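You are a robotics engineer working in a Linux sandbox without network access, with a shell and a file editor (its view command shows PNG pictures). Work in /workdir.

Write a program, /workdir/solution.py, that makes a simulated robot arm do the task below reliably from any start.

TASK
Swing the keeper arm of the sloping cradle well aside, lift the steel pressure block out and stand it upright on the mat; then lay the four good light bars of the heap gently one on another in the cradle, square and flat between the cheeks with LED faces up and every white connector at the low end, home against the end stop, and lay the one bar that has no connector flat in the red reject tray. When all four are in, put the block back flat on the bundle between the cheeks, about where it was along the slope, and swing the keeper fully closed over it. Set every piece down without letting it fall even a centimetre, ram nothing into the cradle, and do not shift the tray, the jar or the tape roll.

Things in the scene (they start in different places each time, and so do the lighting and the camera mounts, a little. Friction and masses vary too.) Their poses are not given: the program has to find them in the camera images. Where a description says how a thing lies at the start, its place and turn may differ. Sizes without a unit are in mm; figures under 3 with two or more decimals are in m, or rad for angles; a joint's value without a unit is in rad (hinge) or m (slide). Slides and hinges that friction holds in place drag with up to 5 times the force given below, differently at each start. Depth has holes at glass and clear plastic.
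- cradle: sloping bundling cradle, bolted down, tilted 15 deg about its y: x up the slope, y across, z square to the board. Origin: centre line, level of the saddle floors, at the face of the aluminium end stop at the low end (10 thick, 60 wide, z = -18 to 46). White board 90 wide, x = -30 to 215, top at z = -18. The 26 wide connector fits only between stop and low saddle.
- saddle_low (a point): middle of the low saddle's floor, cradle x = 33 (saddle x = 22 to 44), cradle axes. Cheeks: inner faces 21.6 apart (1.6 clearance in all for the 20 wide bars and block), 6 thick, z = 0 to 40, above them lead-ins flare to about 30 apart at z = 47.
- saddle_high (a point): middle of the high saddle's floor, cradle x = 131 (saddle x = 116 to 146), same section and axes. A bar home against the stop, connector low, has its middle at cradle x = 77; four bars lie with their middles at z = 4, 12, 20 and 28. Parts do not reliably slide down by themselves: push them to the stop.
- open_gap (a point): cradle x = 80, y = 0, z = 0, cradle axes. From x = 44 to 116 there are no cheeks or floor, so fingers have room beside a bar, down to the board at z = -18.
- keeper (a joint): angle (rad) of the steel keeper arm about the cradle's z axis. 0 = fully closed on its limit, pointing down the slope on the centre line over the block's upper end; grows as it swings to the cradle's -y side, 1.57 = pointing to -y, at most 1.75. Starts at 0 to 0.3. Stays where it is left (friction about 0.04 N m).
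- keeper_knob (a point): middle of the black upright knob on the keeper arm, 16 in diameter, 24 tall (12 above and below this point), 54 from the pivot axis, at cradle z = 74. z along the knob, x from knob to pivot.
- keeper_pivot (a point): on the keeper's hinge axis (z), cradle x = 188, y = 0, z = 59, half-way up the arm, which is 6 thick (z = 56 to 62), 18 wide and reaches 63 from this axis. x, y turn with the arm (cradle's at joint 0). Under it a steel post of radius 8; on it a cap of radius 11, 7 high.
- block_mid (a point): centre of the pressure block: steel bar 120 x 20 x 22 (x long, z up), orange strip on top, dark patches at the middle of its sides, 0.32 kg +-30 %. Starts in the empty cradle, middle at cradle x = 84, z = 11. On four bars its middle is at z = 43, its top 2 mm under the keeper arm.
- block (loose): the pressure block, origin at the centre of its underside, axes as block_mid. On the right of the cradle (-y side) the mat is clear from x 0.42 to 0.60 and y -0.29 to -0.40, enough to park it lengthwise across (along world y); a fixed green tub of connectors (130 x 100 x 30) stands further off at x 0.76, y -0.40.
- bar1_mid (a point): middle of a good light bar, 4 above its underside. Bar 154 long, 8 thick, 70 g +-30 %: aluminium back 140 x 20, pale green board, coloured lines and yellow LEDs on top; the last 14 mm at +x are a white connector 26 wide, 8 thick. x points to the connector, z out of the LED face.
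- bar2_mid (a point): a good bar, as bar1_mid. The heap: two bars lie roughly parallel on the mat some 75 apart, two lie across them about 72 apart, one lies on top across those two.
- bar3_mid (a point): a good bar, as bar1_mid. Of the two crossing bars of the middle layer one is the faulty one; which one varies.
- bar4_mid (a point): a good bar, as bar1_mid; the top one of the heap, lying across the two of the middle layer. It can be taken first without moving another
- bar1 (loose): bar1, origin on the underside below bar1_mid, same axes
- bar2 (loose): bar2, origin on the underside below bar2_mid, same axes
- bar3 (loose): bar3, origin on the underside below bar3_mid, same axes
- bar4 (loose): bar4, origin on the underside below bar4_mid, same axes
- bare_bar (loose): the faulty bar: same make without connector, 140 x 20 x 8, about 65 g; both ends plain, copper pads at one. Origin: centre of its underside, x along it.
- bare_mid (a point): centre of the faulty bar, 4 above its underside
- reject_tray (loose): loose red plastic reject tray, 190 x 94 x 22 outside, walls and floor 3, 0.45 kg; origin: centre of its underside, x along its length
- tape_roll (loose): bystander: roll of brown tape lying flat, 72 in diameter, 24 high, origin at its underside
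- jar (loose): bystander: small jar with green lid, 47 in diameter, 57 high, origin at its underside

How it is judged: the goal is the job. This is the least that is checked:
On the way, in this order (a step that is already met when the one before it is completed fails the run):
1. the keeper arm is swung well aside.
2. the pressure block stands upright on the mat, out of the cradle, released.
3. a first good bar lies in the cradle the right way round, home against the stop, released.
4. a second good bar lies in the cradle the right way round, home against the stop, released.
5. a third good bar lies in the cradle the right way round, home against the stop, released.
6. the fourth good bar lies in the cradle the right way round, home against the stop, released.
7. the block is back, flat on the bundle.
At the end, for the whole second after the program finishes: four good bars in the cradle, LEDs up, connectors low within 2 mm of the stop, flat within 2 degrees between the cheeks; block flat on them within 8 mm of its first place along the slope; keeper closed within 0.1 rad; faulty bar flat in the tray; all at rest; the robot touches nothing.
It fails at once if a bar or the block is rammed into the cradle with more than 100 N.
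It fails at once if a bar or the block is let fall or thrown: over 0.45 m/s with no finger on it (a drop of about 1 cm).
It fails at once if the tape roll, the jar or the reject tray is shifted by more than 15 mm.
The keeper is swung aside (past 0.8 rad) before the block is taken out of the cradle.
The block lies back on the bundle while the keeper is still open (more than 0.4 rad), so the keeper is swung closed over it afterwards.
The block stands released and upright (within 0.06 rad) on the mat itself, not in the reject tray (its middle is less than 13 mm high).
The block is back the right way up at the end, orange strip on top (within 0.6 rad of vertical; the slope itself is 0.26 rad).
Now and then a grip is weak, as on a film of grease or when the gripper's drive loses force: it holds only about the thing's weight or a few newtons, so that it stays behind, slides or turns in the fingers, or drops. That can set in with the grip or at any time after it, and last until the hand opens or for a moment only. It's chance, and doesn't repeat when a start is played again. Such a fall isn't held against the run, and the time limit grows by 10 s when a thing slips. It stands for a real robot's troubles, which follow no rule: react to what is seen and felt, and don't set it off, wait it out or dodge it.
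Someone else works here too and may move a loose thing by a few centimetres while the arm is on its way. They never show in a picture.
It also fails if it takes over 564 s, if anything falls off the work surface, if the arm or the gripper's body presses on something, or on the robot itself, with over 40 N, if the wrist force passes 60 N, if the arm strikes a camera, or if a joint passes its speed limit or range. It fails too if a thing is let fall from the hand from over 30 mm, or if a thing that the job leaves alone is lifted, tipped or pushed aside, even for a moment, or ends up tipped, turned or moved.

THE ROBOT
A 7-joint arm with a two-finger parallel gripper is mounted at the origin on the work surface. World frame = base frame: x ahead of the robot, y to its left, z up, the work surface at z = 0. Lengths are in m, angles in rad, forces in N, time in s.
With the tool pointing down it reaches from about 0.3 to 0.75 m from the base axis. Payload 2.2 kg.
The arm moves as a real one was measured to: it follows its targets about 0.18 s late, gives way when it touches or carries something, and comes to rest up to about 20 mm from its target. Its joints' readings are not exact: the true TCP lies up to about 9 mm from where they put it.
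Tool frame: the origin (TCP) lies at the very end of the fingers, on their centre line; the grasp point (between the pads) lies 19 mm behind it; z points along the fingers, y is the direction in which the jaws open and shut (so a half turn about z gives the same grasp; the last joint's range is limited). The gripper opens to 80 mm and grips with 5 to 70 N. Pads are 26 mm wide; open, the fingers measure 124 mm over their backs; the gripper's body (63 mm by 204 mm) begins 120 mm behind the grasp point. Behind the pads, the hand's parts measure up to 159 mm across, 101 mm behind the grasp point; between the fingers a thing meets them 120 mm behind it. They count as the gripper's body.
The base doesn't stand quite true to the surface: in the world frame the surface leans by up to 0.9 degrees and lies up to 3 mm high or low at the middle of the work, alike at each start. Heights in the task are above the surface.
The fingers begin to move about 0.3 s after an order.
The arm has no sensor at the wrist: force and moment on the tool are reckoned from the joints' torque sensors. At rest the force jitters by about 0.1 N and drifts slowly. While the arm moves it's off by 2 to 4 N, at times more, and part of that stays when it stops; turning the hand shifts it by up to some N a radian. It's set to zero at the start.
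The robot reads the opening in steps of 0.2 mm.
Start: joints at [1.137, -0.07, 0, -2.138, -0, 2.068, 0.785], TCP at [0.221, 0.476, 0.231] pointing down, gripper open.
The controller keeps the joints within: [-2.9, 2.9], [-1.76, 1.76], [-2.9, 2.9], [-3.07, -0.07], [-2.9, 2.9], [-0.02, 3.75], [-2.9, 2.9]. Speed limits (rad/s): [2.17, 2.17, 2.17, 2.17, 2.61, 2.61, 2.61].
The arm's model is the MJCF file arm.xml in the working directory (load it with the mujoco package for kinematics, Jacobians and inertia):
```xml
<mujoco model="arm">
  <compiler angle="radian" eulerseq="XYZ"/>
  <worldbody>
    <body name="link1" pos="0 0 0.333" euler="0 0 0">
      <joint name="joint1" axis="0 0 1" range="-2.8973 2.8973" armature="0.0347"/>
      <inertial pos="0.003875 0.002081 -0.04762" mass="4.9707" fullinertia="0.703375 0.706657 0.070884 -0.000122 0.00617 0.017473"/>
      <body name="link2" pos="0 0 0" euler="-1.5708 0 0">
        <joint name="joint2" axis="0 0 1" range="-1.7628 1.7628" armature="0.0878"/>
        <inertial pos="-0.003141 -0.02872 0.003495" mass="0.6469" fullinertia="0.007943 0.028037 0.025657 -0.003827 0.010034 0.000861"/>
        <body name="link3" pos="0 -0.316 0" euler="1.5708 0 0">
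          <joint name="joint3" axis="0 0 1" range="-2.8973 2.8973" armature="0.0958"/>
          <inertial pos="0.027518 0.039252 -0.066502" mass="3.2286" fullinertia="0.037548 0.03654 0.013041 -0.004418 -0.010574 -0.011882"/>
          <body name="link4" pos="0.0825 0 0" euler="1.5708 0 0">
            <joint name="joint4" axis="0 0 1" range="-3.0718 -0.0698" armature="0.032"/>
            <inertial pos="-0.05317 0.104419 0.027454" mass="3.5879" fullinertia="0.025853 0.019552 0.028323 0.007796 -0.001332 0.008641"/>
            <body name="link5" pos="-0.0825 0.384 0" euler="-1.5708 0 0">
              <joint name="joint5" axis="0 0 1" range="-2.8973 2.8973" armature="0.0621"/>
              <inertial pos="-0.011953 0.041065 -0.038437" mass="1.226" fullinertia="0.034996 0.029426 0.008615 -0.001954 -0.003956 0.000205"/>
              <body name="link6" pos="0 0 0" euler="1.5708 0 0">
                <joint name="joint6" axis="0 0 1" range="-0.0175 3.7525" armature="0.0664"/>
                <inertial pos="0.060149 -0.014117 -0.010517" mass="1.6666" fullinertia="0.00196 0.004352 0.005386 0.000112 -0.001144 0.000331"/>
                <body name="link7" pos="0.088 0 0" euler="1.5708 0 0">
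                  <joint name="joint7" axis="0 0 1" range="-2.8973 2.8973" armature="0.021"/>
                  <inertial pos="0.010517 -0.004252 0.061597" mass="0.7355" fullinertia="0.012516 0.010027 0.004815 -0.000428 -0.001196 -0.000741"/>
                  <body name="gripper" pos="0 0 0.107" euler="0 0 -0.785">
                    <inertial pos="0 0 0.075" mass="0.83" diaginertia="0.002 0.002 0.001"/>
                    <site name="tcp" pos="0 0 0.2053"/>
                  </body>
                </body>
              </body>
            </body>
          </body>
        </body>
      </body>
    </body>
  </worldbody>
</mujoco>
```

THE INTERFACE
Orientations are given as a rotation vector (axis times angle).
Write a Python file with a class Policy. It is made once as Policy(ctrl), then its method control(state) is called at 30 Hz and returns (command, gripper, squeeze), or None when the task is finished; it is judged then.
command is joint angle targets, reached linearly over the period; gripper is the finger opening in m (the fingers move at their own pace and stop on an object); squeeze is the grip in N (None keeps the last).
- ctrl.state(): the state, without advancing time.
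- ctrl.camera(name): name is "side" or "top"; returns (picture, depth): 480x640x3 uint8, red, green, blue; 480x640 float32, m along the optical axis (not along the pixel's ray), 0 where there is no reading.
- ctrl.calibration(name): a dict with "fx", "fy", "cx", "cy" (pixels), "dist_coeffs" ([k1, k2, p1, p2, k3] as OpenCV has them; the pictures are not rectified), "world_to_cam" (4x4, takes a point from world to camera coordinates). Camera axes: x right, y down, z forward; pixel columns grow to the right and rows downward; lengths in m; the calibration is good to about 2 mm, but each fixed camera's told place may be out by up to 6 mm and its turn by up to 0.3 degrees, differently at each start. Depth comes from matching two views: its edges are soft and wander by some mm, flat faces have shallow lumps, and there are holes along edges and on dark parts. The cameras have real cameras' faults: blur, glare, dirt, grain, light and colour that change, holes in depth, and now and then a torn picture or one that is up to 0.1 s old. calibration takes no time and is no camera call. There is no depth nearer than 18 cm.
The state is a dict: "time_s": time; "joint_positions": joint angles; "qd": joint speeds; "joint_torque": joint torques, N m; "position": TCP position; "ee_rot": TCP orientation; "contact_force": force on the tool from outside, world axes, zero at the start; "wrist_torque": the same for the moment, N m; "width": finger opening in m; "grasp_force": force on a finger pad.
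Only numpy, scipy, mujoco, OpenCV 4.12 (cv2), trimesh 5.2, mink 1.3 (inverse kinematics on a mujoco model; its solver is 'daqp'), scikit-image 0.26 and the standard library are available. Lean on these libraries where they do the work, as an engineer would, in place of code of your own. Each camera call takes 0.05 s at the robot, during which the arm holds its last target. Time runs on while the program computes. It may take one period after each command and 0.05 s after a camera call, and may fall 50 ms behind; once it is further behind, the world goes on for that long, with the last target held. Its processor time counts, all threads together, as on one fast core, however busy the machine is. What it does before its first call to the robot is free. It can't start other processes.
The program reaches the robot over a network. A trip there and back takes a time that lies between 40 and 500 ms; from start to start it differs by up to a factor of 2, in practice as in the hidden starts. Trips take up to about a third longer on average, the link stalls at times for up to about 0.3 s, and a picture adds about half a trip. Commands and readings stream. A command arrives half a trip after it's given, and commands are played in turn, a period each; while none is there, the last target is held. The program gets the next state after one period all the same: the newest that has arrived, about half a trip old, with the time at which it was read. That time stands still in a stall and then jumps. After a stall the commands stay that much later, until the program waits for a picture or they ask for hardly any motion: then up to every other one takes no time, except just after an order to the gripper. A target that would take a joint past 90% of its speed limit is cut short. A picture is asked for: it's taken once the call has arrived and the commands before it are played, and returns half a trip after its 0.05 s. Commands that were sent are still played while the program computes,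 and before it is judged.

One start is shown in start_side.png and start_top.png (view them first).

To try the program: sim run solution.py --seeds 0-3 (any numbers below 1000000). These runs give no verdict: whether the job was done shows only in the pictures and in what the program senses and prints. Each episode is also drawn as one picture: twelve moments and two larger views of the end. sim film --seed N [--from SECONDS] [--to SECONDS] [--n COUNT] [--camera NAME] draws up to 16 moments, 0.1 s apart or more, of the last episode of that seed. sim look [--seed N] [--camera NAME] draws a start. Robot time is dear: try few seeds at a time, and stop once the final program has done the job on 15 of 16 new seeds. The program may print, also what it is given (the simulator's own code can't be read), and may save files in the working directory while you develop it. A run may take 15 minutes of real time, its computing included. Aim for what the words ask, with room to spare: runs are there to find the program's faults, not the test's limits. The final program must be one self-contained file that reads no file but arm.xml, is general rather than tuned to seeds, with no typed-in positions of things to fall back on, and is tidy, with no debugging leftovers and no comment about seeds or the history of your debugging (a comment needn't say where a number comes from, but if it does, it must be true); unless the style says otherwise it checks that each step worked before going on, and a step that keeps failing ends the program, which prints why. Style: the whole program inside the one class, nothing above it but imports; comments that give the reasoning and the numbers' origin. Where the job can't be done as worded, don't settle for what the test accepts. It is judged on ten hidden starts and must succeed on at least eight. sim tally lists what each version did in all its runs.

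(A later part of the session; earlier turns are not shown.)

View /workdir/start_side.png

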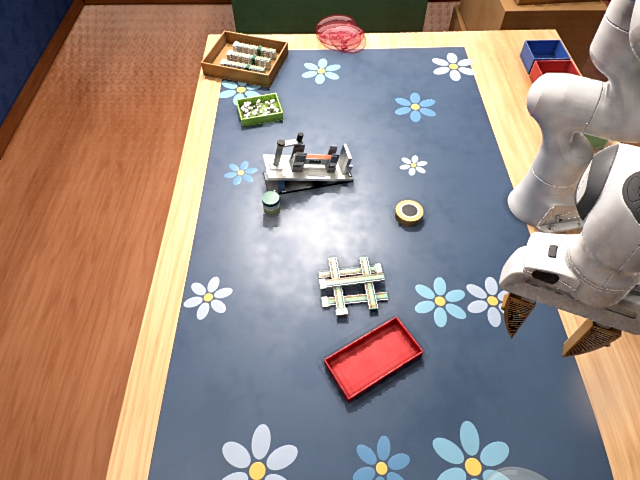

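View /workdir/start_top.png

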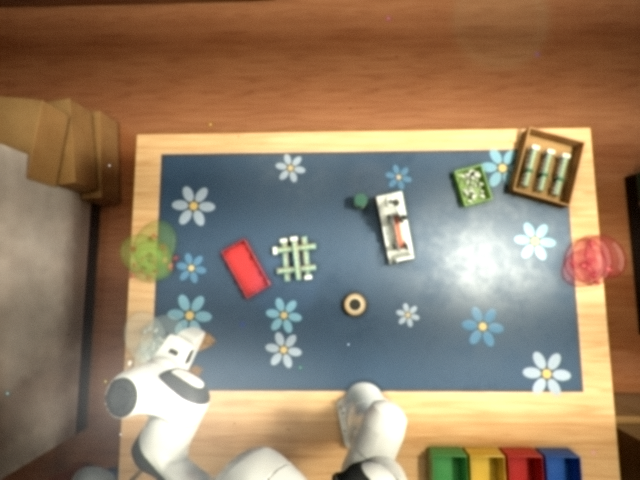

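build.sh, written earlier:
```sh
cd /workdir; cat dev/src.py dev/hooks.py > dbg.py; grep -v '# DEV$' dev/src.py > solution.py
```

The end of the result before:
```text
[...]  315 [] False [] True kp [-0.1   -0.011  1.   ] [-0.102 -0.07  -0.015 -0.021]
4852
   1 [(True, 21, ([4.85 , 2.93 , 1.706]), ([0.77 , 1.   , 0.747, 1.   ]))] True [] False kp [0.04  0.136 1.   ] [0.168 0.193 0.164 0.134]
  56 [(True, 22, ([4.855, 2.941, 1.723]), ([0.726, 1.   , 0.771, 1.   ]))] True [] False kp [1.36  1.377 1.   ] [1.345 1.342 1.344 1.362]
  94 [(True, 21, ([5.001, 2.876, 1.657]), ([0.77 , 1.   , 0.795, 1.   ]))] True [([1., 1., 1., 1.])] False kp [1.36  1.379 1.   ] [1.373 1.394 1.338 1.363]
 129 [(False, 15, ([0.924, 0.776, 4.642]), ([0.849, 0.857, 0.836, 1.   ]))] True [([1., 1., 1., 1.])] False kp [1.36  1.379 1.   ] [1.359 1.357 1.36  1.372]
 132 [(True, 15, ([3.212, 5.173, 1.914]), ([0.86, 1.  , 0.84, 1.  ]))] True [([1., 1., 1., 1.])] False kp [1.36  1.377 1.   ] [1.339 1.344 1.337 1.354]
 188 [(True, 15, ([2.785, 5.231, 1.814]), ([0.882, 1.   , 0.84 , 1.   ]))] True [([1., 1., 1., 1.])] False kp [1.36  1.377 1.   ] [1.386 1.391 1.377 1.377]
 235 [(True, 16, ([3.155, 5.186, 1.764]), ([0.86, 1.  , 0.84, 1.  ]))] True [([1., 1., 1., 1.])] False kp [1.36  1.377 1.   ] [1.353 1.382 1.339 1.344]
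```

```bash
cd /workdir && cat > /tmp/e.py <<'E'
from dev.ed import *
F='dev/src.py'
between(F,"    def find_keeper(self):","    def find_tray(self):",'''    def find_keeper(self):
        """The keeper's opening angle: to about 0.05 rad by depth, then by the black knob's outline if it is clear."""
        def darkness(view):
            return -view.rgb.max(2)

        p = self.apply(np.linalg.inv(self.cradle), np.vstack([self.cloud(view) for view in self.views()]))
        p = p[(abs(np.hypot(p[:, 0] - 0.188, p[:, 1]) - 0.046) < 0.02) & (abs(p[:, 2] - 0.078) < 0.017)]
        if len(p) < 10:
            raise self.Setback("the keeper is not to be seen")
        rough = np.median(np.arctan2(-p[:, 1], 0.188 - p[:, 0]))
        rim = np.arange(8) * np.pi / 4
        knob = [np.vstack([self.lattice([8 * np.cos(a)], [8 * np.sin(a)], (-12, 12)) for a in rim])]
        fit = self.fit_outline(self.scene.side, darkness, knob, lambda x: self.cradle @ self.knob_place(rough + x[0]),
                               (0.1,), reach=2.0)
        self.note("keeper", rough, rough + fit.x[0], fit.support, fit=fit)  # DEV
        return np.clip(rough + fit.x[0] * (fit.support > 0.6), 0, 1.75)

''')
sub(F,("""        self.held, self.load = piece, piece.weight
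""","""        self.held, self.load, piece.width = piece, piece.weight, self.state["width"]
"""),
("""        if not (self.check_grip() or self.check_grip()):  # a picture may be torn
            raise self.Setback("the piece cannot be made out in the fingers")
""","""        if not (self.check_grip() or self.check_grip()):  # a picture may be torn
            # Then it is taken to sit as it was gripped, unless the opening has changed, as it does after a slip.
            if self.held.unsure or abs(self.state["width"] - self.held.width) > 0.001:
                raise self.Setback("the piece cannot be made out in the fingers")
"""),
("""        above_lead_ins = 0.055""","""        # The gap between the saddles is x = 44 to 116 mm, and the pads are 26 mm wide.
        if abs(self.apply(np.linalg.inv(self.slot), self.carrying(seat, (along / 2, 0, 0))[:3])[0] - 0.08) > 0.019:
            raise self.Setback("the piece is held too far from its middle")
        above_lead_ins = 0.055"""),
("(0, 1.5), (0, -1.5)]) / 1000","(0, 1.5), (0, -1.5), (5, 0), (-5, 0)]) / 1000"),
("""        if fit.support > 0.5:
            piece.grip, piece.unsure = np.linalg.inv(hand) @ fit.pose, True
        return fit.support > 0.5
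""","""        if fit.support < 0.5 or fit.support + fit.end_support < 0.9:
            return False
        piece.grip, piece.unsure = np.linalg.inv(hand) @ fit.pose, True
        return True
"""),
("((0, 10, -10, 20, -20), (40, 32))","((0, 7, -7, 14, -14), (40, 32))"),
)
E
python - < /tmp/e.py; sh dev/build.sh; grep -h grip data/run_*/log.txt | cut -c1-100 | awk 'NR%2==0' | head -50; grep -h room data/run_*/log.txt | cut -d' ' -f2- | sort | uniq -c
sed -i 's/print(P.bare_bar_is_rejected(),P.block_is_back()); P.tidy=P.tidy\*0; P.stray(P.bar(None,True))/print(P.bare_bar_is_rejected(),P.block_on_bundle()); P.tidy=P.tidy*0; P.stray(P.bar(None,True),0.)/; s/lambda:P.bar_to_tray(P.find_bar(1,1))/lambda:P.bar_to_tray(P.find_bar(1,1))/' dev/dry.py; python dev/dry.py 1 2>&1 | tail -30
```

```text
124.0 grip [ -1.452   0.651 -12.919] 0.7848 0.9091
219.6 grip [-2.016 -0.324  0.216] 0.8101 0.8182
78.7 grip [-0.858  0.144  7.678] 1 1 -0.031338215
177.8 grip [ 2.625  0.926 -9.106] 0.747 0.9167 0.3
247.1 grip [ 0.511 -0.49  -6.421] 0.8049 1 0.3
79.1 grip [-0.462  1.296  2.697] 1 1 0.0662508
112.1 grip2 [-1.14  -4.157 28.888] 0.75 0.9091 0.22997367
159.4 grip2 [-3.553 -1.308 90.629] 0.6795 0.9167 -0.3
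207.8 grip [-3.66  -0.63  94.749] 0.6234 0.7273 -0.3
207.8 grip2 [-3.816  0.648 94.412] 0.7013 0.9167 0.3
254.9 grip2 [ -3.81    0.656 106.804] 0.5921 0.8182 -0.3
116.1 grip [-1.439  1.898  2.35 ] 1 1
184.9 grip [ -1.62   -5.246 -39.3  ] 0.8133 0.9091
184.9 grip2 [ -0.143   4.505 -50.729] 0.7105 0.8182 -0.73431313
295.3 grip [ -3.228   0.102 -33.93 ] 0.7067 0.9091
295.3 grip2 [  -3.608   -0.028 -123.383] 0.7467 1 -0.4373188
370.9 grip [-1.114 -0.602 -0.243] 0.8158 1
410.4 grip2 [ 0.788 -2.939 36.18 ] 0.6133 0.8182 0.45865655
78.8 grip [  0.672   6.616 -10.041] 1 1 0.08385408
110.0 grip [-1.478  1.365  6.707] 0.863 1 0.15427649
184.6 grip [ -2.928   2.669 -26.055] 0.88 1 0.10701966
184.6 grip2 [ -4.75   -2.546 -21.348] 0.8026 0.8462 -0.10741258
309.3 grip [-1.381  0.751 -9.564] 0.7733 0.9231 0.07150233
345.7 grip2 [ -5.269  -0.379 -54.719] 0.8077 0.9231 0.08633232
419.8 grip [-2.429  2.466  2.523] 0.6892 0.8462 0.084899664
419.8 grip2 [ -4.412  -2.225 -28.482] 0.7403 0.6923 0.017567873
453.0 grip2 [ -5.679  -1.813 -18.073] 0.8267 1 0.09031737
487.3 grip [ -2.461   2.572 -11.048] 0.8684 0.9231 0.05843532
487.3 grip2 [ -3.94   -2.382 -35.836] 0.7308 0.7692 -0.03611338
108.8 grip [ -0.316  -1.652 -17.954] 0.8875 0.9091
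203.8 grip [-0.084 -1.391 -9.   ] 0.8625 0.9091
265.7 grip [ -0.812  -0.916 -15.785] 1 1
     24 room 0 0.04
At 230 s: the grip stays weak.
At 245 s: the grip feels weak; gripping again.
At 247 s: the grip feels weak; gripping again.
At 249 s: the grip feels weak; gripping again.
At 250 s: the grip stays weak.
At 265 s: the grip feels weak; gripping again.
At 267 s: the grip feels weak; gripping again.
At 269 s: the grip feels weak; gripping again.
At 269 s: the grip stays weak.
At 285 s: the grip feels weak; gripping again.
At 287 s: the grip feels weak; gripping again.
At 288 s: the grip feels weak; gripping again.
At 289 s: the grip stays weak.
At 305 s: the grip feels weak; gripping again.
At 306 s: the grip feels weak; gripping again.
At 308 s: the grip feels weak; gripping again.
At 309 s: the grip stays weak.
SB the bars keep going wrong
Traceback (most recent call last):
  File "<string>", line 1408, in control
  File "<string>", line 78, in control
  File "/workdir/dev/dry.py", line 16, in job
    try: yield from f()
         ^^^^^^^^^^^^^^
  File "<string>", line 289, in bar_to_tray
  File "<string>", line 341, in grasp
AttributeError: 'NoneType' object has no attribute 'pose'

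fr [0.697 0.874 0.618 0.886 0.779 0.588 0.441] bias [ 0.214 -0.226  0.259  0.516 -0.035  0.121 -0.095]
317.33333333336367 1.202936437961034
```

```bash
cd /workdir && sed -i 's/grasp_force=float(s.d.site_xpos\[0,2\]<0 and s.t>1 and s.t<60)/grasp_force=60. if s.wc==0 else float(s.d.site_xpos[0,2]<0 and s.t>1 and s.t<60)/' dev/dry.py; tail -5 /tmp/run_*/log.txt | cut -c1-200; grep ' bar ' /tmp/run_6069/log.txt | tail -5;  python dev/dry.py 1 2>&1 | tail -30
```

```text
317.3 face [0.712 0.014 0.023] -0.5662 0.01892 [ 91.417 123.922 131.274]
317.3 face [ 0.58  -0.004  0.006] -0.164 0.002663 [ 76.169 100.245 124.319]
317.3 face [ 0.678 -0.174  0.048] -0.8483 0.03759 [ 79.106  93.166 105.801]
317.3 face [ 0.792 -0.022  0.008] -0.3254 0.02874 [ 78.35  104.794 125.218]
317.3 face [0.39  0.062 0.02 ] 0.1715 0.006749 [114.362 101.592  93.89 ]
4.8 bar True [0.633 0.073 0.016] -0.3102 0.0218 [4.749 2.559 1.215] [0.784 1.    0.846 1.   ]
135.1 bar True [0.633 0.073 0.016] -0.3112 0.02149 [4.7   2.388 1.312] [0.775 1.    0.821 1.   ]
ID 6069
SB the block will not come out onto the mat
At 252 s: the bar was not felt to meet the stop.
At 293 s: the bar was not felt to meet the stop.
At 339 s: the bar was not felt to meet the stop.
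At 384 s: the bar was not felt to meet the stop.
At 428 s: the bar was not felt to meet the stop.
At 471 s: the bar was not felt to meet the stop.
At 516 s: the bar was not felt to meet the stop.
At 561 s: the bar was not felt to meet the stop.
At 605 s: the bar was not felt to meet the stop.
SB the bars keep going wrong
Traceback (most recent call last):
  File "<string>", line 1408, in control
  File "<string>", line 78, in control
  File "/workdir/dev/dry.py", line 16, in job
    try: yield from f()
         ^^^^^^^^^^^^^^
  File "<string>", line 289, in bar_to_tray
  File "<string>", line 341, in grasp
AttributeError: 'NoneType' object has no attribute 'pose'

fr [0.718 0.963 0.569 0.951 0.821 0.549 0.445] bias [ 0.178  0.077  0.202  0.226 -0.156  0.085  0.006]
613.9666666667578 1.837194071069973
```

```bash
cd /workdir && grep -E 'face \[0\.6[34][0-9 ] 0\.07' /tmp/run_6069/log.txt | cut -c1-120; grep -E '^614.* face|^613.* face' /tmp/run_6069/log.txt | cut -c1-120|head -30; grep -n "def load" -A8 v.py
```

```text
4.8 face [0.632 0.074 0.021] -0.02162 0.002604 [182.611 198.742 182.102]
94.7 face [0.64  0.072 0.02 ] 0.03245 0.005576 [186.002 199.256 189.202]
137.6 face [0.632 0.074 0.02 ] -0.004222 0.003444 [185.661 198.631 186.907]
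180.5 face [0.632 0.074 0.021] -0.02975 0.002707 [183.949 198.253 184.552]
223.4 face [0.64  0.07  0.021] 0.01191 0.00321 [184.449 197.118 177.13 ]
614.0 face [0.64  0.072 0.02 ] 0.01924 0.004735 [185.919 199.487 186.168]
614.0 face [0.64  0.072 0.02 ] 0.01924 0.004735 [185.919 199.487 186.168]
614.0 face [0.59  0.08  0.016] -0.02778 0.007169 [167.926 188.111 157.022]
614.0 face [0.664 0.058 0.015] -0.03691 0.008035 [180.731 195.516 167.415]
614.0 face [0.4   0.368 0.009] -0.02465 0.0005781 [163.4    36.836  41.271]
614.0 face [0.322 0.428 0.008] 0.01674 0.001002 [167.329  60.33   68.198]
614.0 face [0.734 0.028 0.034] 0.4309 0.01592 [ 84.026 146.081 124.22 ]
614.0 face [ 0.67  -0.176  0.058] -0.8312 0.0249 [74.095 82.099 88.171]
614.0 face [ 0.744 -0.014  0.021] -0.6013 0.0252 [ 80.616 132.095 124.408]
614.0 face [0.288 0.342 0.009] -0.01747 0.00161 [151.111  31.946  37.333]
614.0 face [ 0.536 -0.206  0.03 ] -0.6848 0.01858 [51.313 69.547 87.638]
614.0 face [ 0.736 -0.16   0.045] -0.7796 0.01402 [175.182 182.914 182.919]
614.0 face [0.44  0.446 0.008] 0.001016 0.001922 [182.247  67.489  72.111]
614.0 face [0.638 0.114 0.01 ] -0.03138 0.004817 [161.209 181.353 154.053]
614.0 face [0.756 0.032 0.03 ] 0.5103 0.02889 [ 83.131 144.628 124.881]
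614.0 face [ 0.676 -0.046  0.013] 0.4457 0.02407 [ 66.042  92.973 118.793]
614.0 face [0.776 0.046 0.023] 0.5906 0.01558 [ 81.441 109.687 125.216]
614.0 face [ 0.52  -0.21   0.025] -0.6659 0.01779 [62.196 77.369 87.795]
614.0 face [ 0.69  -0.172  0.057] -0.8009 0.008766 [ 57.437  79.309 101.352]
614.0 face [ 0.754 -0.158  0.036] -0.7509 0.01661 [136.459 144.884 145.431]
614.0 face [ 0.714 -0.166  0.049] -0.7691 0.01601 [104.068 114.172 113.795]
614.0 face [ 0.58  -0.004  0.006] -0.1732 0.003757 [ 75.656  99.483 123.589]
614.0 face [ 0.57  -0.198  0.03 ] -0.6809 0.01805 [80.757 81.164 87.436]
614.0 face [ 0.644 -0.186  0.042] -0.8369 0.0333 [110.338 115.362 121.678]
614.0 face [0.71  0.014 0.021] -0.5463 0.01943 [ 87.48  122.973 130.095]
2:def load(k): return pickle.load(open(glob.glob(f'data/cap{k}_*')[0],'rb'))
3-def cloud(cal,dep):
4-    K=np.array([[cal['fx'],0,cal['cx']],[0,cal['fy'],cal['cy']],[0,0,1]])
5-    u,v=np.meshgrid(np.arange(640.),np.arange(480.))
6-    n=cv2.undistortPoints(np.stack([u,v],-1).reshape(-1,1,2),K,cal['dist_coeffs']).reshape(480,640,2)
7-    P=np.concatenate([n,np.ones((480,640,1))],-1)*dep[...,None]
8-    T=np.linalg.inv(cal['world_to_cam'])
9-    return P@T[:3,:3].T+T[:3,3]
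10-def up(a,s): return cv2.resize(a,None,fx=s,fy=s,interpolation=cv2.INTER_CUBIC)
```

```bash
cd /workdir && cat > /tmp/e.py <<'E'
from dev.ed import *
F='dev/src.py'
between(F,"            for ridge in self.ridges(self.scene.heights, allowed):","    def find_bar",'''            tops = [self.top_face(self.scene.heights, ridge, 48) for ridge in self.ridges(self.scene.heights, allowed)]
            for face, lump in sorted(tops, key=lambda top: top[1] - top[0][2, 3]):
                middle_line = self.apply(face, self.lattice(range(-40, 41, 4), (0,), (0,)))
                colour = np.mean([np.median(self.colours(view, middle_line), 0) for view in self.views()], 0)
                self.note("face", face[:3, 3], face[2, 0], lump, colour)  # DEV
                # A lump may be a bar lying across, or a fault of the depth; the latter if no higher face is near.
                overtopped = any(np.linalg.norm(other[:2, 3] - face[:2, 3]) < 0.08 for other, _ in self.scene.faces)
                if lump < (0.0045 if overtopped else 0.007):
                    self.scene.faces.append((face, colour))
        return self.scene.faces

''')
sub(F,('"""Top faces of the bar-like things in reach beside the cradle on which nothing lies, with their colours."""','"""Free top faces of the bar-like things in reach beside the cradle, the highest first, with their colours."""'))
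E
python - < /tmp/e.py; sh dev/build.sh;  python dev/dry.py 1 2>&1 | tail -12; OMP_NUM_THREADS=1 python dev/b3.py 2>&1 | sed 's/array//g' | cut -c1-170 | awk 'NR<=23 || /\), \(|\[\] False/'
```

```text
At 428 s: the bar was not felt to meet the stop.
At 471 s: the bar was not felt to meet the stop.
At 516 s: the bar was not felt to meet the stop.
At 561 s: the bar was not felt to meet the stop.
At 605 s: the bar was not felt to meet the stop.
SB the bars keep going wrong
SB the bar was not felt to meet the stop
SB the block is not to be seen, or not upright
False None
Done.
fr [0.789 0.928 0.55  0.921 0.861 0.567 0.498] bias [ 0.16  -0.306  0.358  0.51  -0.117  0.134 -0.048]
674.6666666667046 1.837194071069973
3532 [(True, ([5.089, 3.22 , 1.439]), ([0.821, 1.   , 0.782, 1.   ]))] kp [0.182 0.219 0.95 ] [ 0.159 82.     0.179 24.     0.206 40.     0.187 12.   ] [102. 101. 102.]
3665 [(True, ([2.52 , 4.648, 1.096]), ([0.745, 1.   , 0.753, 1.   ]))] kp [0.033 0.037 0.778] [-0.003 47.     0.037 15.     0.034 57.     0.013 20.   ] [82. 80. 77.]
3917 [(True, ([4.665, 3.514, 2.392]), ([0.766, 0.833, 0.695, 1.   ]))] kp [-0.008  0.02   0.833] [-0.012 51.     0.045 15.    -0.011 58.    -0.036 24.   ] [179. 172. 175.
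4384 [(True, ([4.592, 2.972, 2.13 ]), ([0.782, 0.667, 0.805, 1.   ]))] kp [0.168 0.198 0.722] [ 0.162 61.     0.204 19.     0.141 41.     0.174 15.   ] [145. 142. 143.]
4524 [(True, ([3.697, 2.163, 1.931]), ([0.69 , 0.   , 0.817, 1.   ]))] kp [0.108 0.074 0.526] [ 0.104 68.     0.126 17.     0.099 52.     0.136 14.   ] [187. 173. 163.]
4700 [(True, ([2.862, 4.505, 0.759]), ([0.85 , 1.   , 0.783, 1.   ]))] kp [0.074 0.13  0.95 ] [ 0.056 70.     0.116 29.     0.097 45.     0.076 13.   ] [72. 75. 80.]
4826 [(True, ([2.266, 4.563, 1.143]), ([0.819, 0.857, 0.793, 0.75 ]))] kp [-0.04   0.035  0.85 ] [-0.033 62.     0.017 20.    -0.054 60.    -0.031 23.   ] [85. 83. 86.]
4852 [(True, ([4.89 , 2.933, 1.726]), ([0.779, 1.   , 0.759, 1.   ]))] kp [0.13  0.127 0.944] [ 0.158 55.     0.188 17.     0.104 54.     0.097 17.   ] [109. 108. 106.]
5168 [(True, ([4.915, 2.521, 0.795]), ([0.763, 1.   , 0.827, 1.   ]))] kp [0.168 0.19  1.   ] [ 0.173 54.     0.163 16.     0.146 46.     0.151 17.   ] [63. 63. 63.]
5349 [(True, ([4.981, 2.694, 1.627]), ([0.853, 1.   , 0.807, 1.   ]))] kp [0.135 0.135 0.95 ] [ 0.145 64.     0.158 20.     0.124 54.     0.076 14.   ] [87. 89. 89.]
5864 [(True, ([4.572, 3.106, 1.92 ]), ([0.741, 0.667, 0.805, 1.   ]))] kp [-0.047  0.016  1.   ] [-0.067 85.    -0.042 29.     0.034 57.    -0.003 20.   ] [144. 141. 140.
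5886 [(True, ([5.144, 2.693, 1.322]), ([0.843, 1.   , 0.805, 1.   ]))] kp [-0.001  0.041  0.944] [ 0.015 61.     0.006 23.     0.038 45.     0.01  15.   ] [104. 103. 100.
5937 [(True, ([4.563, 2.567, 1.346]), ([0.646, 0.714, 0.819, 1.   ]))] kp [0.081 0.128 0.667] [ 0.053 62.     0.108 21.     0.082 50.     0.078 20.   ] [143. 141. 135.]
6069 [(True, ([4.735, 2.323, 1.286]), ([0.766, 1.   , 0.848, 1.   ]))] kp [0.223 0.258 0.95 ] [ 0.2   65.     0.211 20.     0.256 50.     0.264 20.   ] [86. 86. 84.]
6095 [(True, ([2.785, 5.121, 1.152]), ([0.875, 1.   , 0.848, 1.   ]))] kp [ 0.008 -0.009  1.   ] [-0.055 61.     0.008 21.     0.034 53.     0.034 19.   ] [51. 50. 49.]
6649 [(True, ([4.287, 2.359, 1.131]), ([0.766, 0.833, 0.829, 1.   ]))] kp [0.192 0.224 1.   ] [ 0.216 50.     0.219 13.     0.2   54.     0.2   16.   ] [64. 62. 59.]
6698 [(True, ([2.743, 4.906, 1.336]), ([0.843, 1.   , 0.756, 1.   ]))] kp [0.221 0.225 1.   ] [ 0.187 89.     0.217 23.     0.239 52.     0.272 19.   ] [99. 98. 98.]
6870 [(True, ([4.736, 3.013, 1.741]), ([0.77 , 0.714, 0.805, 1.   ]))] kp [-0.062 -0.03   0.95 ] [-0.008 46.    -0.006 13.    -0.072 59.    -0.072 17.   ] [137. 139. 138.
7287 [(True, ([3.472, 4.858, 1.643]), ([0.779, 1.   , 0.797, 1.   ]))] kp [0.086 0.123 1.   ] [ 0.088 47.     0.117 14.     0.095 50.     0.123 15.   ] [161. 159. 156.]
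7356 [(True, ([1.852, 4.894, 0.98 ]), ([0.886, 0.714, 0.805, 1.   ]))] kp [0.207 0.192 0.833] [ 0.211 62.     0.219 16.     0.2   34.     0.173 11.   ] [103. 103. 103.]
7595 [(True, ([5.086, 3.546, 2.378]), ([0.836, 1.   , 0.75 , 1.   ]))] kp [-0.005  0.025  0.95 ] [-0.023 50.     0.    16.    -0.    53.     0.016 15.   ] [88. 84. 81.]
7716 [(True, ([4.71 , 2.583, 1.659]), ([0.793, 0.833, 0.85 , 1.   ]))] kp [0.017 0.035 0.889] [-0.025 73.    -0.008 23.     0.047 50.     0.053 16.   ] [150. 150. 139.]
8401 [(True, ([5.226, 2.381, 1.136]), ([0.881, 1.   , 0.819, 1.   ]))] kp [-0.012  0.038  1.   ] [-0.019 74.     0.004 28.     0.002 45.     0.029 16.   ] [69. 72. 72.]
   1 [(True, 23, ([4.705, 2.368, 1.319]), ([0.766, 1.   , 0.833, 1.   ]))] True [] False kp [0.259 0.286 0.95 ] [0.221 0.232 0.298 0.298]
  56 [(True, 23, ([5.077, 2.862, 1.519]), ([0.784, 1.   , 0.833, 1.   ]))] True [] False kp [1.527 1.503 1.   ] [1.516 1.511 1.556 1.56 ]
  92 [(True, 23, ([5.014, 2.782, 1.406]), ([0.793, 1.   , 0.821, 1.   ]))] True [([1., 1., 1., 1.])] False kp [1.521 1.508 1.   ] [1.504 1.504 1.562 1.57 ]
 127 [(True, 17, ([3.329, 5.27 , 1.748]), ([0.833, 1.   , 0.861, 1.   ]))] True [([1.   , 1.   , 0.982, 0.667])] False kp [1.504 1.503 1.   ] [1.481 1.495 1.523 1.535]
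 164 [(False, 15, ([0.974, 0.85 , 4.618]), ([0.821, 1.   , 0.886, 1.   ]))] True [([1.   , 1.   , 0.982, 0.667])] False kp [1.524 1.502 1.   ] [1.52  1.52  1.528 1.568]
 168 [(False, 15, ([0.854, 0.778, 4.625]), ([0.833, 1.   , 0.871, 1.   ]))] True [([1.   , 1.   , 0.982, 0.667])] False kp [1.526 1.505 1.   ] [1.508 1.517 1.532 1.561]
 201 [(False, 15, ([0.91 , 0.803, 4.628]), ([0.821, 1.   , 0.886, 1.   ]))] True [([1., 1., 1., 1.])] False kp [1.517 1.503 1.   ] [1.499 1.523 1.548 1.551]
 205 [(False, 15, ([1.004, 0.85 , 4.578]), ([0.81 , 1.   , 0.871, 1.   ]))] True [([1., 1., 1., 1.])] False kp [1.517 1.503 1.   ] [1.492 1.515 1.539 1.557]
 234 [(True, 9, ([3.224, 5.635, 2.344]), ([0.947, 1.   , 0.974, 1.   ]))] True [([1.   , 1.   , 0.982, 1.   ])] True kp [1.514 1.505 1.   ] [1.49  1.514 1.53  1.559]
 290 [(True, 7, ([5.719, 3.633, 2.237]), ([0.972, 1.   , 0.975, 1.   ]))] True [([1., 1., 1., 1.])] True kp [1.507 1.504 1.   ] [1.494 1.495 1.531 1.557]
 328 [(True, 7, ([4.934, 3.517, 2.595]), ([0.976, 1.   , 0.949, 1.   ]))] True [([1., 1., 1., 1.])] True kp [1.508 1.503 1.   ] [1.504 1.499 1.516 1.535]
 332 [(True, 8, ([4.984, 3.544, 2.638]), ([0.976, 1.   , 0.949, 1.   ]))] True [([1., 1., 1., 1.])] True kp [1.515 1.503 1.   ] [1.496 1.507 1.542 1.56 ]
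 384 [(True, 7, ([5.336, 3.228, 2.389]), ([0.935, 0.8  , 0.974, 1.   ]))] True [([1., 1., 1., 1.])] True kp [1.51  1.505 1.   ] [1.503 1.508 1.511 1.538]
 402 [(True, 7, ([4.659, 3.543, 2.534]), ([0.963, 0.75 , 0.949, 1.   ]))] True [([1., 1., 1., 1.])] True kp [1.516 1.503 1.   ] [1.497 1.503 1.553 1.574]
 406 [(True, 7, ([4.967, 3.773, 2.674]), ([0.975, 1.   , 0.974, 1.   ]))] True [([1.   , 1.   , 0.982, 0.667])] True kp [1.502 1.503 1.   ] [1.496 1.491 1.517 1.539]
 435 [(True, 8, ([4.915, 3.755, 2.678]), ([0.976, 1.   , 0.936, 1.   ]))] True [([1., 1., 1., 1.])] True kp [1.51  1.503 1.   ] [1.491 1.491 1.542 1.556]
 439 [(True, 8, ([4.646, 3.805, 2.625]), ([0.963, 0.75 , 0.949, 1.   ]))] True [([1.   , 1.   , 0.982, 0.667])] True kp [1.498 1.503 1.   ] [1.481 1.489 1.531 1.556]
 470 [(True, 7, ([4.878, 3.374, 2.658]), ([0.977, 1.   , 0.949, 1.   ]))] True [([1.   , 1.   , 0.982, 0.667])] True kp [1.512 1.505 1.   ] [1.465 1.495 1.532 1.551]
 473 [(True, 8, ([4.944, 3.607, 2.618]), ([0.963, 1.   , 0.962, 1.   ]))] True [([1., 1., 1., 1.])] True kp [1.506 1.503 1.   ] [1.493 1.496 1.515 1.552]
 503 [(True, 8, ([4.898, 3.789, 2.627]), ([0.976, 1.   , 0.949, 1.   ]))] True [([1.   , 1.   , 0.964, 0.667])] True kp [1.505 1.505 1.   ] [1.497 1.5   1.545 1.555]
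 507 [(True, 8, ([5.354, 3.782, 2.439]), ([0.935, 0.8  , 0.974, 1.   ]))] True [([1., 1., 1., 1.])] True kp [1.518 1.503 1.   ] [1.51  1.51  1.521 1.551]
   1 [(True, 22, ([5.224, 2.357, 1.071]), ([0.881, 1.   , 0.819, 1.   ]))] True [] False kp [0.037 0.049 1.   ] [0.006 0.015 0.082 0.082]
  53 [(True, 22, ([5.149, 2.381, 1.108]), ([0.881, 1.   , 0.795, 1.   ]))] True [] False kp [1.271 1.281 1.   ] [1.25  1.237 1.276 1.278]
  91 [(True, 22, ([5.218, 2.519, 1.175]), ([0.881, 1.   , 0.819, 1.   ]))] True [([1., 1., 1., 1.])] False kp [1.25  1.285 1.   ] [1.23  1.241 1.276 1.267]
 123 [(True, 16, ([2.173, 4.719, 0.824]), ([0.792, 0.9  , 0.756, 1.   ]))] True [([1., 1., 1., 1.])] False kp [1.257 1.284 1.   ] [1.242 1.25  1.273 1.281]
 157 [(False, 16, ([0.89 , 0.798, 4.277]), ([0.826, 1.   , 0.861, 0.75 ]))] True [([1., 1., 1., 1.])] False kp [1.284 1.284 1.   ] [1.273 1.277 1.316 1.306]
 185 [(True, 8, ([5.615, 3.222, 1.905]), ([0.973, 1.   , 0.988, 1.   ]))] True [([1., 1., 1., 1.])] True kp [1.255 1.282 1.   ] [1.25  1.254 1.296 1.275]
 219 [(True, 8, ([3.051, 5.537, 1.89 ]), ([0.906, 0.833, 0.976, 1.   ]))] True [([1., 1., 1., 1.])] True kp [1.258 1.283 1.   ] [1.246 1.266 1.28  1.275]
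 248 [(True, 21, ([-1.   , -0.517, -1.02 ]), ([0.181, 0.   , 0.15 , 0.   ]))] False [([1., 1., 1., 1.])] True kp [1.233 1.287 1.   ] [1.216 1.228 1.253 1.276]
 279 [] False [] True kp [1.265 1.282 1.   ] [1.265 1.252 1.276 1.276]
 297 [] False [] True kp [-0.037  0.023  1.   ] [-0.098 -0.093  0.053  0.021]
   1 [(True, 24, ([4.866, 2.48 , 0.795]), ([0.763, 1.   , 0.802, 1.   ]))] True [] False kp [0.196 0.19  1.   ] [0.184 0.172 0.192 0.195]
  55 [(True, 23, ([4.911, 2.504, 0.851]), ([0.788, 1.   , 0.79 , 1.   ]))] True [] False kp [1.363 1.337 0.833] [1.376 1.387 1.329 1.36 ]
  86 [(True, 23, ([4.987, 2.48 , 0.851]), ([0.797, 1.   , 0.802, 1.   ]))] True [] False kp [1.348 1.338 0.833] [1.361 1.376 1.322 1.332]
 130 [(True, 22, ([4.954, 2.529, 0.878]), ([0.797, 1.   , 0.815, 1.   ]))] True [([1., 1., 1., 1.])] False kp [1.376 1.341 0.833] [1.4   1.388 1.344 1.361]
 167 [(False, 17, ([0.744, 0.643, 4.612]), ([0.839, 1.   , 0.875, 1.   ]))] True [([1., 1., 1., 1.])] False kp [1.354 1.341 0.889] [1.371 1.363 1.342 1.348]
 201 [(True, 23, ([-1.657, -0.801, -1.232]), ([0.074, 0.   , 0.036, 0.   ])), (False, 16, ([0.816, 0.653, 4.618]), ([0.849, 1.   , 0.861, 1.   ]))] True [([1.   , 1.   , 
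 233 [(True, 16, ([2.348, 4.928, 1.023]), ([0.848, 0.9  , 0.75 , 1.   ]))] True [([1., 1., 1., 1.])] True kp [1.376 1.341 0.889] [1.404 1.394 1.344 1.35 ]
 274 [(True, 9, ([2.582, 5.44 , 1.344]), ([0.861, 0.833, 0.988, 1.   ]))] True [([1., 1., 1., 1.])] True kp [1.345 1.338 0.889] [1.363 1.363 1.337 1.34 ]
 311 [(True, 8, ([5.749, 3.083, 1.49 ]), ([0.975, 1.   , 0.987, 1.   ]))] True [([1., 1., 1., 1.])] True kp [1.361 1.339 0.889] [1.361 1.379 1.343 1.355]
 351 [(False, 24, ([-1.802, -1.526, -1.287]), ([0.113, 0.   , 0.096, 0.   ])), (True, 8, ([5.714, 2.833, 1.438]), ([0.967, 1.   , 0.987, 1.   ]))] True [([1.   , 1.   , 0
 386 [(True, 12, ([ 0.512, -0.243, -0.041]), ([0.439, 0.4  , 0.198, 0.   ]))] False [([1., 1., 1., 1.])] True kp [1.346 1.337 0.833] [1.371 1.375 1.331 1.35 ]
 449 [(True, 15, ([2.88 , 5.388, 1.434]), ([0.865, 0.8  , 0.975, 1.   ]))] True [([1., 1., 1., 1.])] True kp [1.375 1.34  0.889] [1.403 1.419 1.33  1.356]
 468 [(True, 15, ([3.106, 5.376, 1.434]), ([0.865, 0.8  , 0.975, 1.   ]))] True [([1., 1., 1., 1.])] True kp [1.372 1.34  0.833] [1.379 1.389 1.355 1.365]
 480 [(True, 15, ([2.785, 5.394, 1.406]), ([0.865, 0.8  , 0.988, 1.   ]))] True [([1., 1., 1., 1.])] True kp [1.736 1.735 0.944] [1.748 1.73  1.722 1.725]
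   1 [(True, 22, ([2.52 , 4.605, 1.068]), ([0.736, 1.   , 0.741, 1.   ]))] True [] False kp [ 0.007 -0.009  0.778] [-0.066 -0.008  0.034  0.012]
  53 [(True, 23, ([2.491, 4.763, 0.788]), ([0.718, 1.   , 0.728, 1.   ]))] True [] False kp [1.297 1.314 0.833] [1.254 1.265 1.318 1.347]
  70 [(True, 22, ([2.244, 4.305, 0.442]), ([0.664, 1.   , 0.728, 1.   ]))] True [] False kp [1.315 1.315 0.667] [1.288 1.27  1.331 1.347]
 106 [(True, 21, ([2.515, 4.434, 0.747]), ([0.664, 1.   , 0.765, 1.   ]))] True [([1., 1., 1., 1.])] False kp [1.295 1.315 0.556] [1.261 1.273 1.331 1.331]
 139 [(True, 16, ([2.706, 4.065, 2.456]), ([0.819, 1.   , 0.829, 1.   ]))] True [([1.   , 1.   , 0.983, 0.667])] False kp [1.275 1.309 0.5  ] [1.253 1.259 1.312 1.343]
 173 [(False, 15, ([0.679, 0.633, 3.945]), ([0.81 , 1.   , 0.778, 1.   ]))] True [([1., 1., 1., 1.])] False kp [1.296 1.31  0.667] [1.273 1.262 1.312 1.344]
 204 [(True, 8, ([3.234, 5.209, 1.403]), ([0.889, 0.8  , 0.963, 1.   ]))] True [([1., 1., 1., 1.])] True kp [1.317 1.313 0.667] [1.299 1.324 1.31  1.347]
 235 [(True, 7, ([5.85 , 2.854, 1.504]), ([0.973, 1.   , 0.975, 1.   ]))] True [([1., 1., 1., 1.])] True kp [1.292 1.313 0.722] [1.256 1.259 1.317 1.343]
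 254 [(True, 8, ([5.443, 3.094, 1.57 ]), ([0.964, 0.833, 0.988, 1.   ]))] True [([1., 1., 1., 1.])] True kp [1.287 1.315 0.556] [1.271 1.275 1.314 1.345]
 273 [(True, 7, ([5.532, 2.903, 1.582]), ([0.973, 0.833, 0.988, 1.   ]))] True [([1., 1., 1., 1.])] True kp [1.284 1.31  0.556] [1.246 1.253 1.314 1.345]
 313 [] False [([1., 1., 1., 1.])] True kp [1.304 1.314 0.611] [1.274 1.269 1.314 1.346]
 329 [(True, 6, ([-1.039, -1.533, -1.188]), ([0.102, 0.   , 0.   , 0.   ]))] False [([1., 1., 1., 1.])] True kp [1.311 1.315 0.778] [1.281 1.302 1.314 1.347]
 336 [] False [([1., 1., 1., 1.])] True kp [1.263 1.318 0.722] [1.234 1.246 1.314 1.345]
 361 [(True, 23, ([-1.177, -0.237, -0.342]), ([0.259, 0.2  , 0.065, 0.   ]))] False [([1., 1., 1., 1.])] True kp [1.319 1.321 0.889] [1.28  1.29  1.342 1.347]
   1 [(True, 24, ([4.543, 3.088, 2.03 ]), ([0.741, 0.667, 0.79 , 1.   ]))] True [] False kp [0.003 0.027 1.   ] [-0.061 -0.032  0.075  0.037]
  51 [(True, 24, ([4.864, 2.98 , 1.799]), ([0.776, 0.833, 0.815, 1.   ]))] True [] False kp [1.461 1.469 1.   ] [1.47  1.47  1.461 1.496]
   1 [(True, 23, ([2.863, 4.506, 0.787]), ([0.85 , 1.   , 0.783, 1.   ]))] True [] False kp [0.086 0.118 0.95 ] [0.045 0.105 0.127 0.104]
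  54 [(True, 23, ([2.716, 5.051, 1.178]), ([0.85 , 1.   , 0.795, 1.   ]))] True [] False kp [1.469 1.462 1.   ] [1.482 1.478 1.47  1.485]
  94 [(True, 23, ([2.733, 5.012, 1.194]), ([0.858, 1.   , 0.795, 1.   ]))] True [([1., 1., 1., 1.])] False kp [1.488 1.464 1.   ] [1.491 1.478 1.455 1.496]
 132 [(True, 15, ([2.415, 5.202, 1.206]), ([0.894, 1.   , 0.843, 1.   ]))] True [([1., 1., 1., 1.])] False kp [1.46  1.462 1.   ] [1.46  1.457 1.456 1.469]
 160 [(True, 15, ([2.515, 5.205, 1.187]), ([0.894, 1.   , 0.843, 1.   ]))] True [([1., 1., 1., 1.])] True kp [1.495 1.472 1.   ] [1.502 1.498 1.482 1.5  ]
 195 [(True, 8, ([5.365, 2.746, 1.241]), ([0.828, 1.   , 0.975, 1.   ]))] True [([1., 1., 1., 1.])] True kp [1.481 1.463 1.   ] [1.499 1.485 1.453 1.497]
 230 [(True, 7, ([5.33 , 2.629, 1.229]), ([0.795, 1.   , 0.963, 1.   ]))] True [([1., 1., 1., 1.])] True kp [1.49  1.463 1.   ] [1.496 1.496 1.483 1.503]
 263 [] False [([1., 1., 1., 1.])] True kp [1.477 1.463 1.   ] [1.477 1.474 1.471 1.491]
 297 [] False [] True kp [1.468 1.463 1.   ] [1.48  1.458 1.447 1.491]
 315 [] False [] True kp [-0.053 -0.01   1.   ] [-0.102 -0.07  -0.015 -0.021]
   1 [(True, 21, ([4.85 , 2.93 , 1.706]), ([0.77 , 1.   , 0.747, 1.   ]))] True [] False kp [0.164 0.14  1.   ] [0.168 0.193 0.164 0.134]
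  56 [(True, 22, ([4.855, 2.941, 1.723]), ([0.726, 1.   , 0.771, 1.   ]))] True [] False kp [1.355 1.377 1.   ] [1.345 1.342 1.344 1.362]
  94 [(True, 21, ([5.001, 2.876, 1.657]), ([0.77 , 1.   , 0.795, 1.   ]))] True [([1., 1., 1., 1.])] False kp [1.371 1.379 1.   ] [1.373 1.394 1.338 1.363]
 129 [(False, 15, ([0.924, 0.776, 4.642]), ([0.849, 0.857, 0.836, 1.   ]))] True [([1., 1., 1., 1.])] False kp [1.36  1.379 1.   ] [1.359 1.357 1.36  1.372]
 132 [(True, 15, ([3.212, 5.173, 1.914]), ([0.86, 1.  , 0.84, 1.  ]))] True [([1., 1., 1., 1.])] False kp [1.337 1.378 1.   ] [1.339 1.344 1.337 1.354]
 188 [(False, 15, ([0.949, 0.797, 4.674]), ([0.872, 0.857, 0.849, 1.   ]))] True [([1., 1., 1., 1.])] False kp [1.368 1.377 1.   ] [1.386 1.391 1.377 1.377]
 235 [(True, 16, ([3.155, 5.186, 1.764]), ([0.86, 1.  , 0.84, 1.  ]))] True [([1., 1., 1., 1.])] False kp [1.353 1.376 1.   ] [1.353 1.382 1.339 1.344]
```

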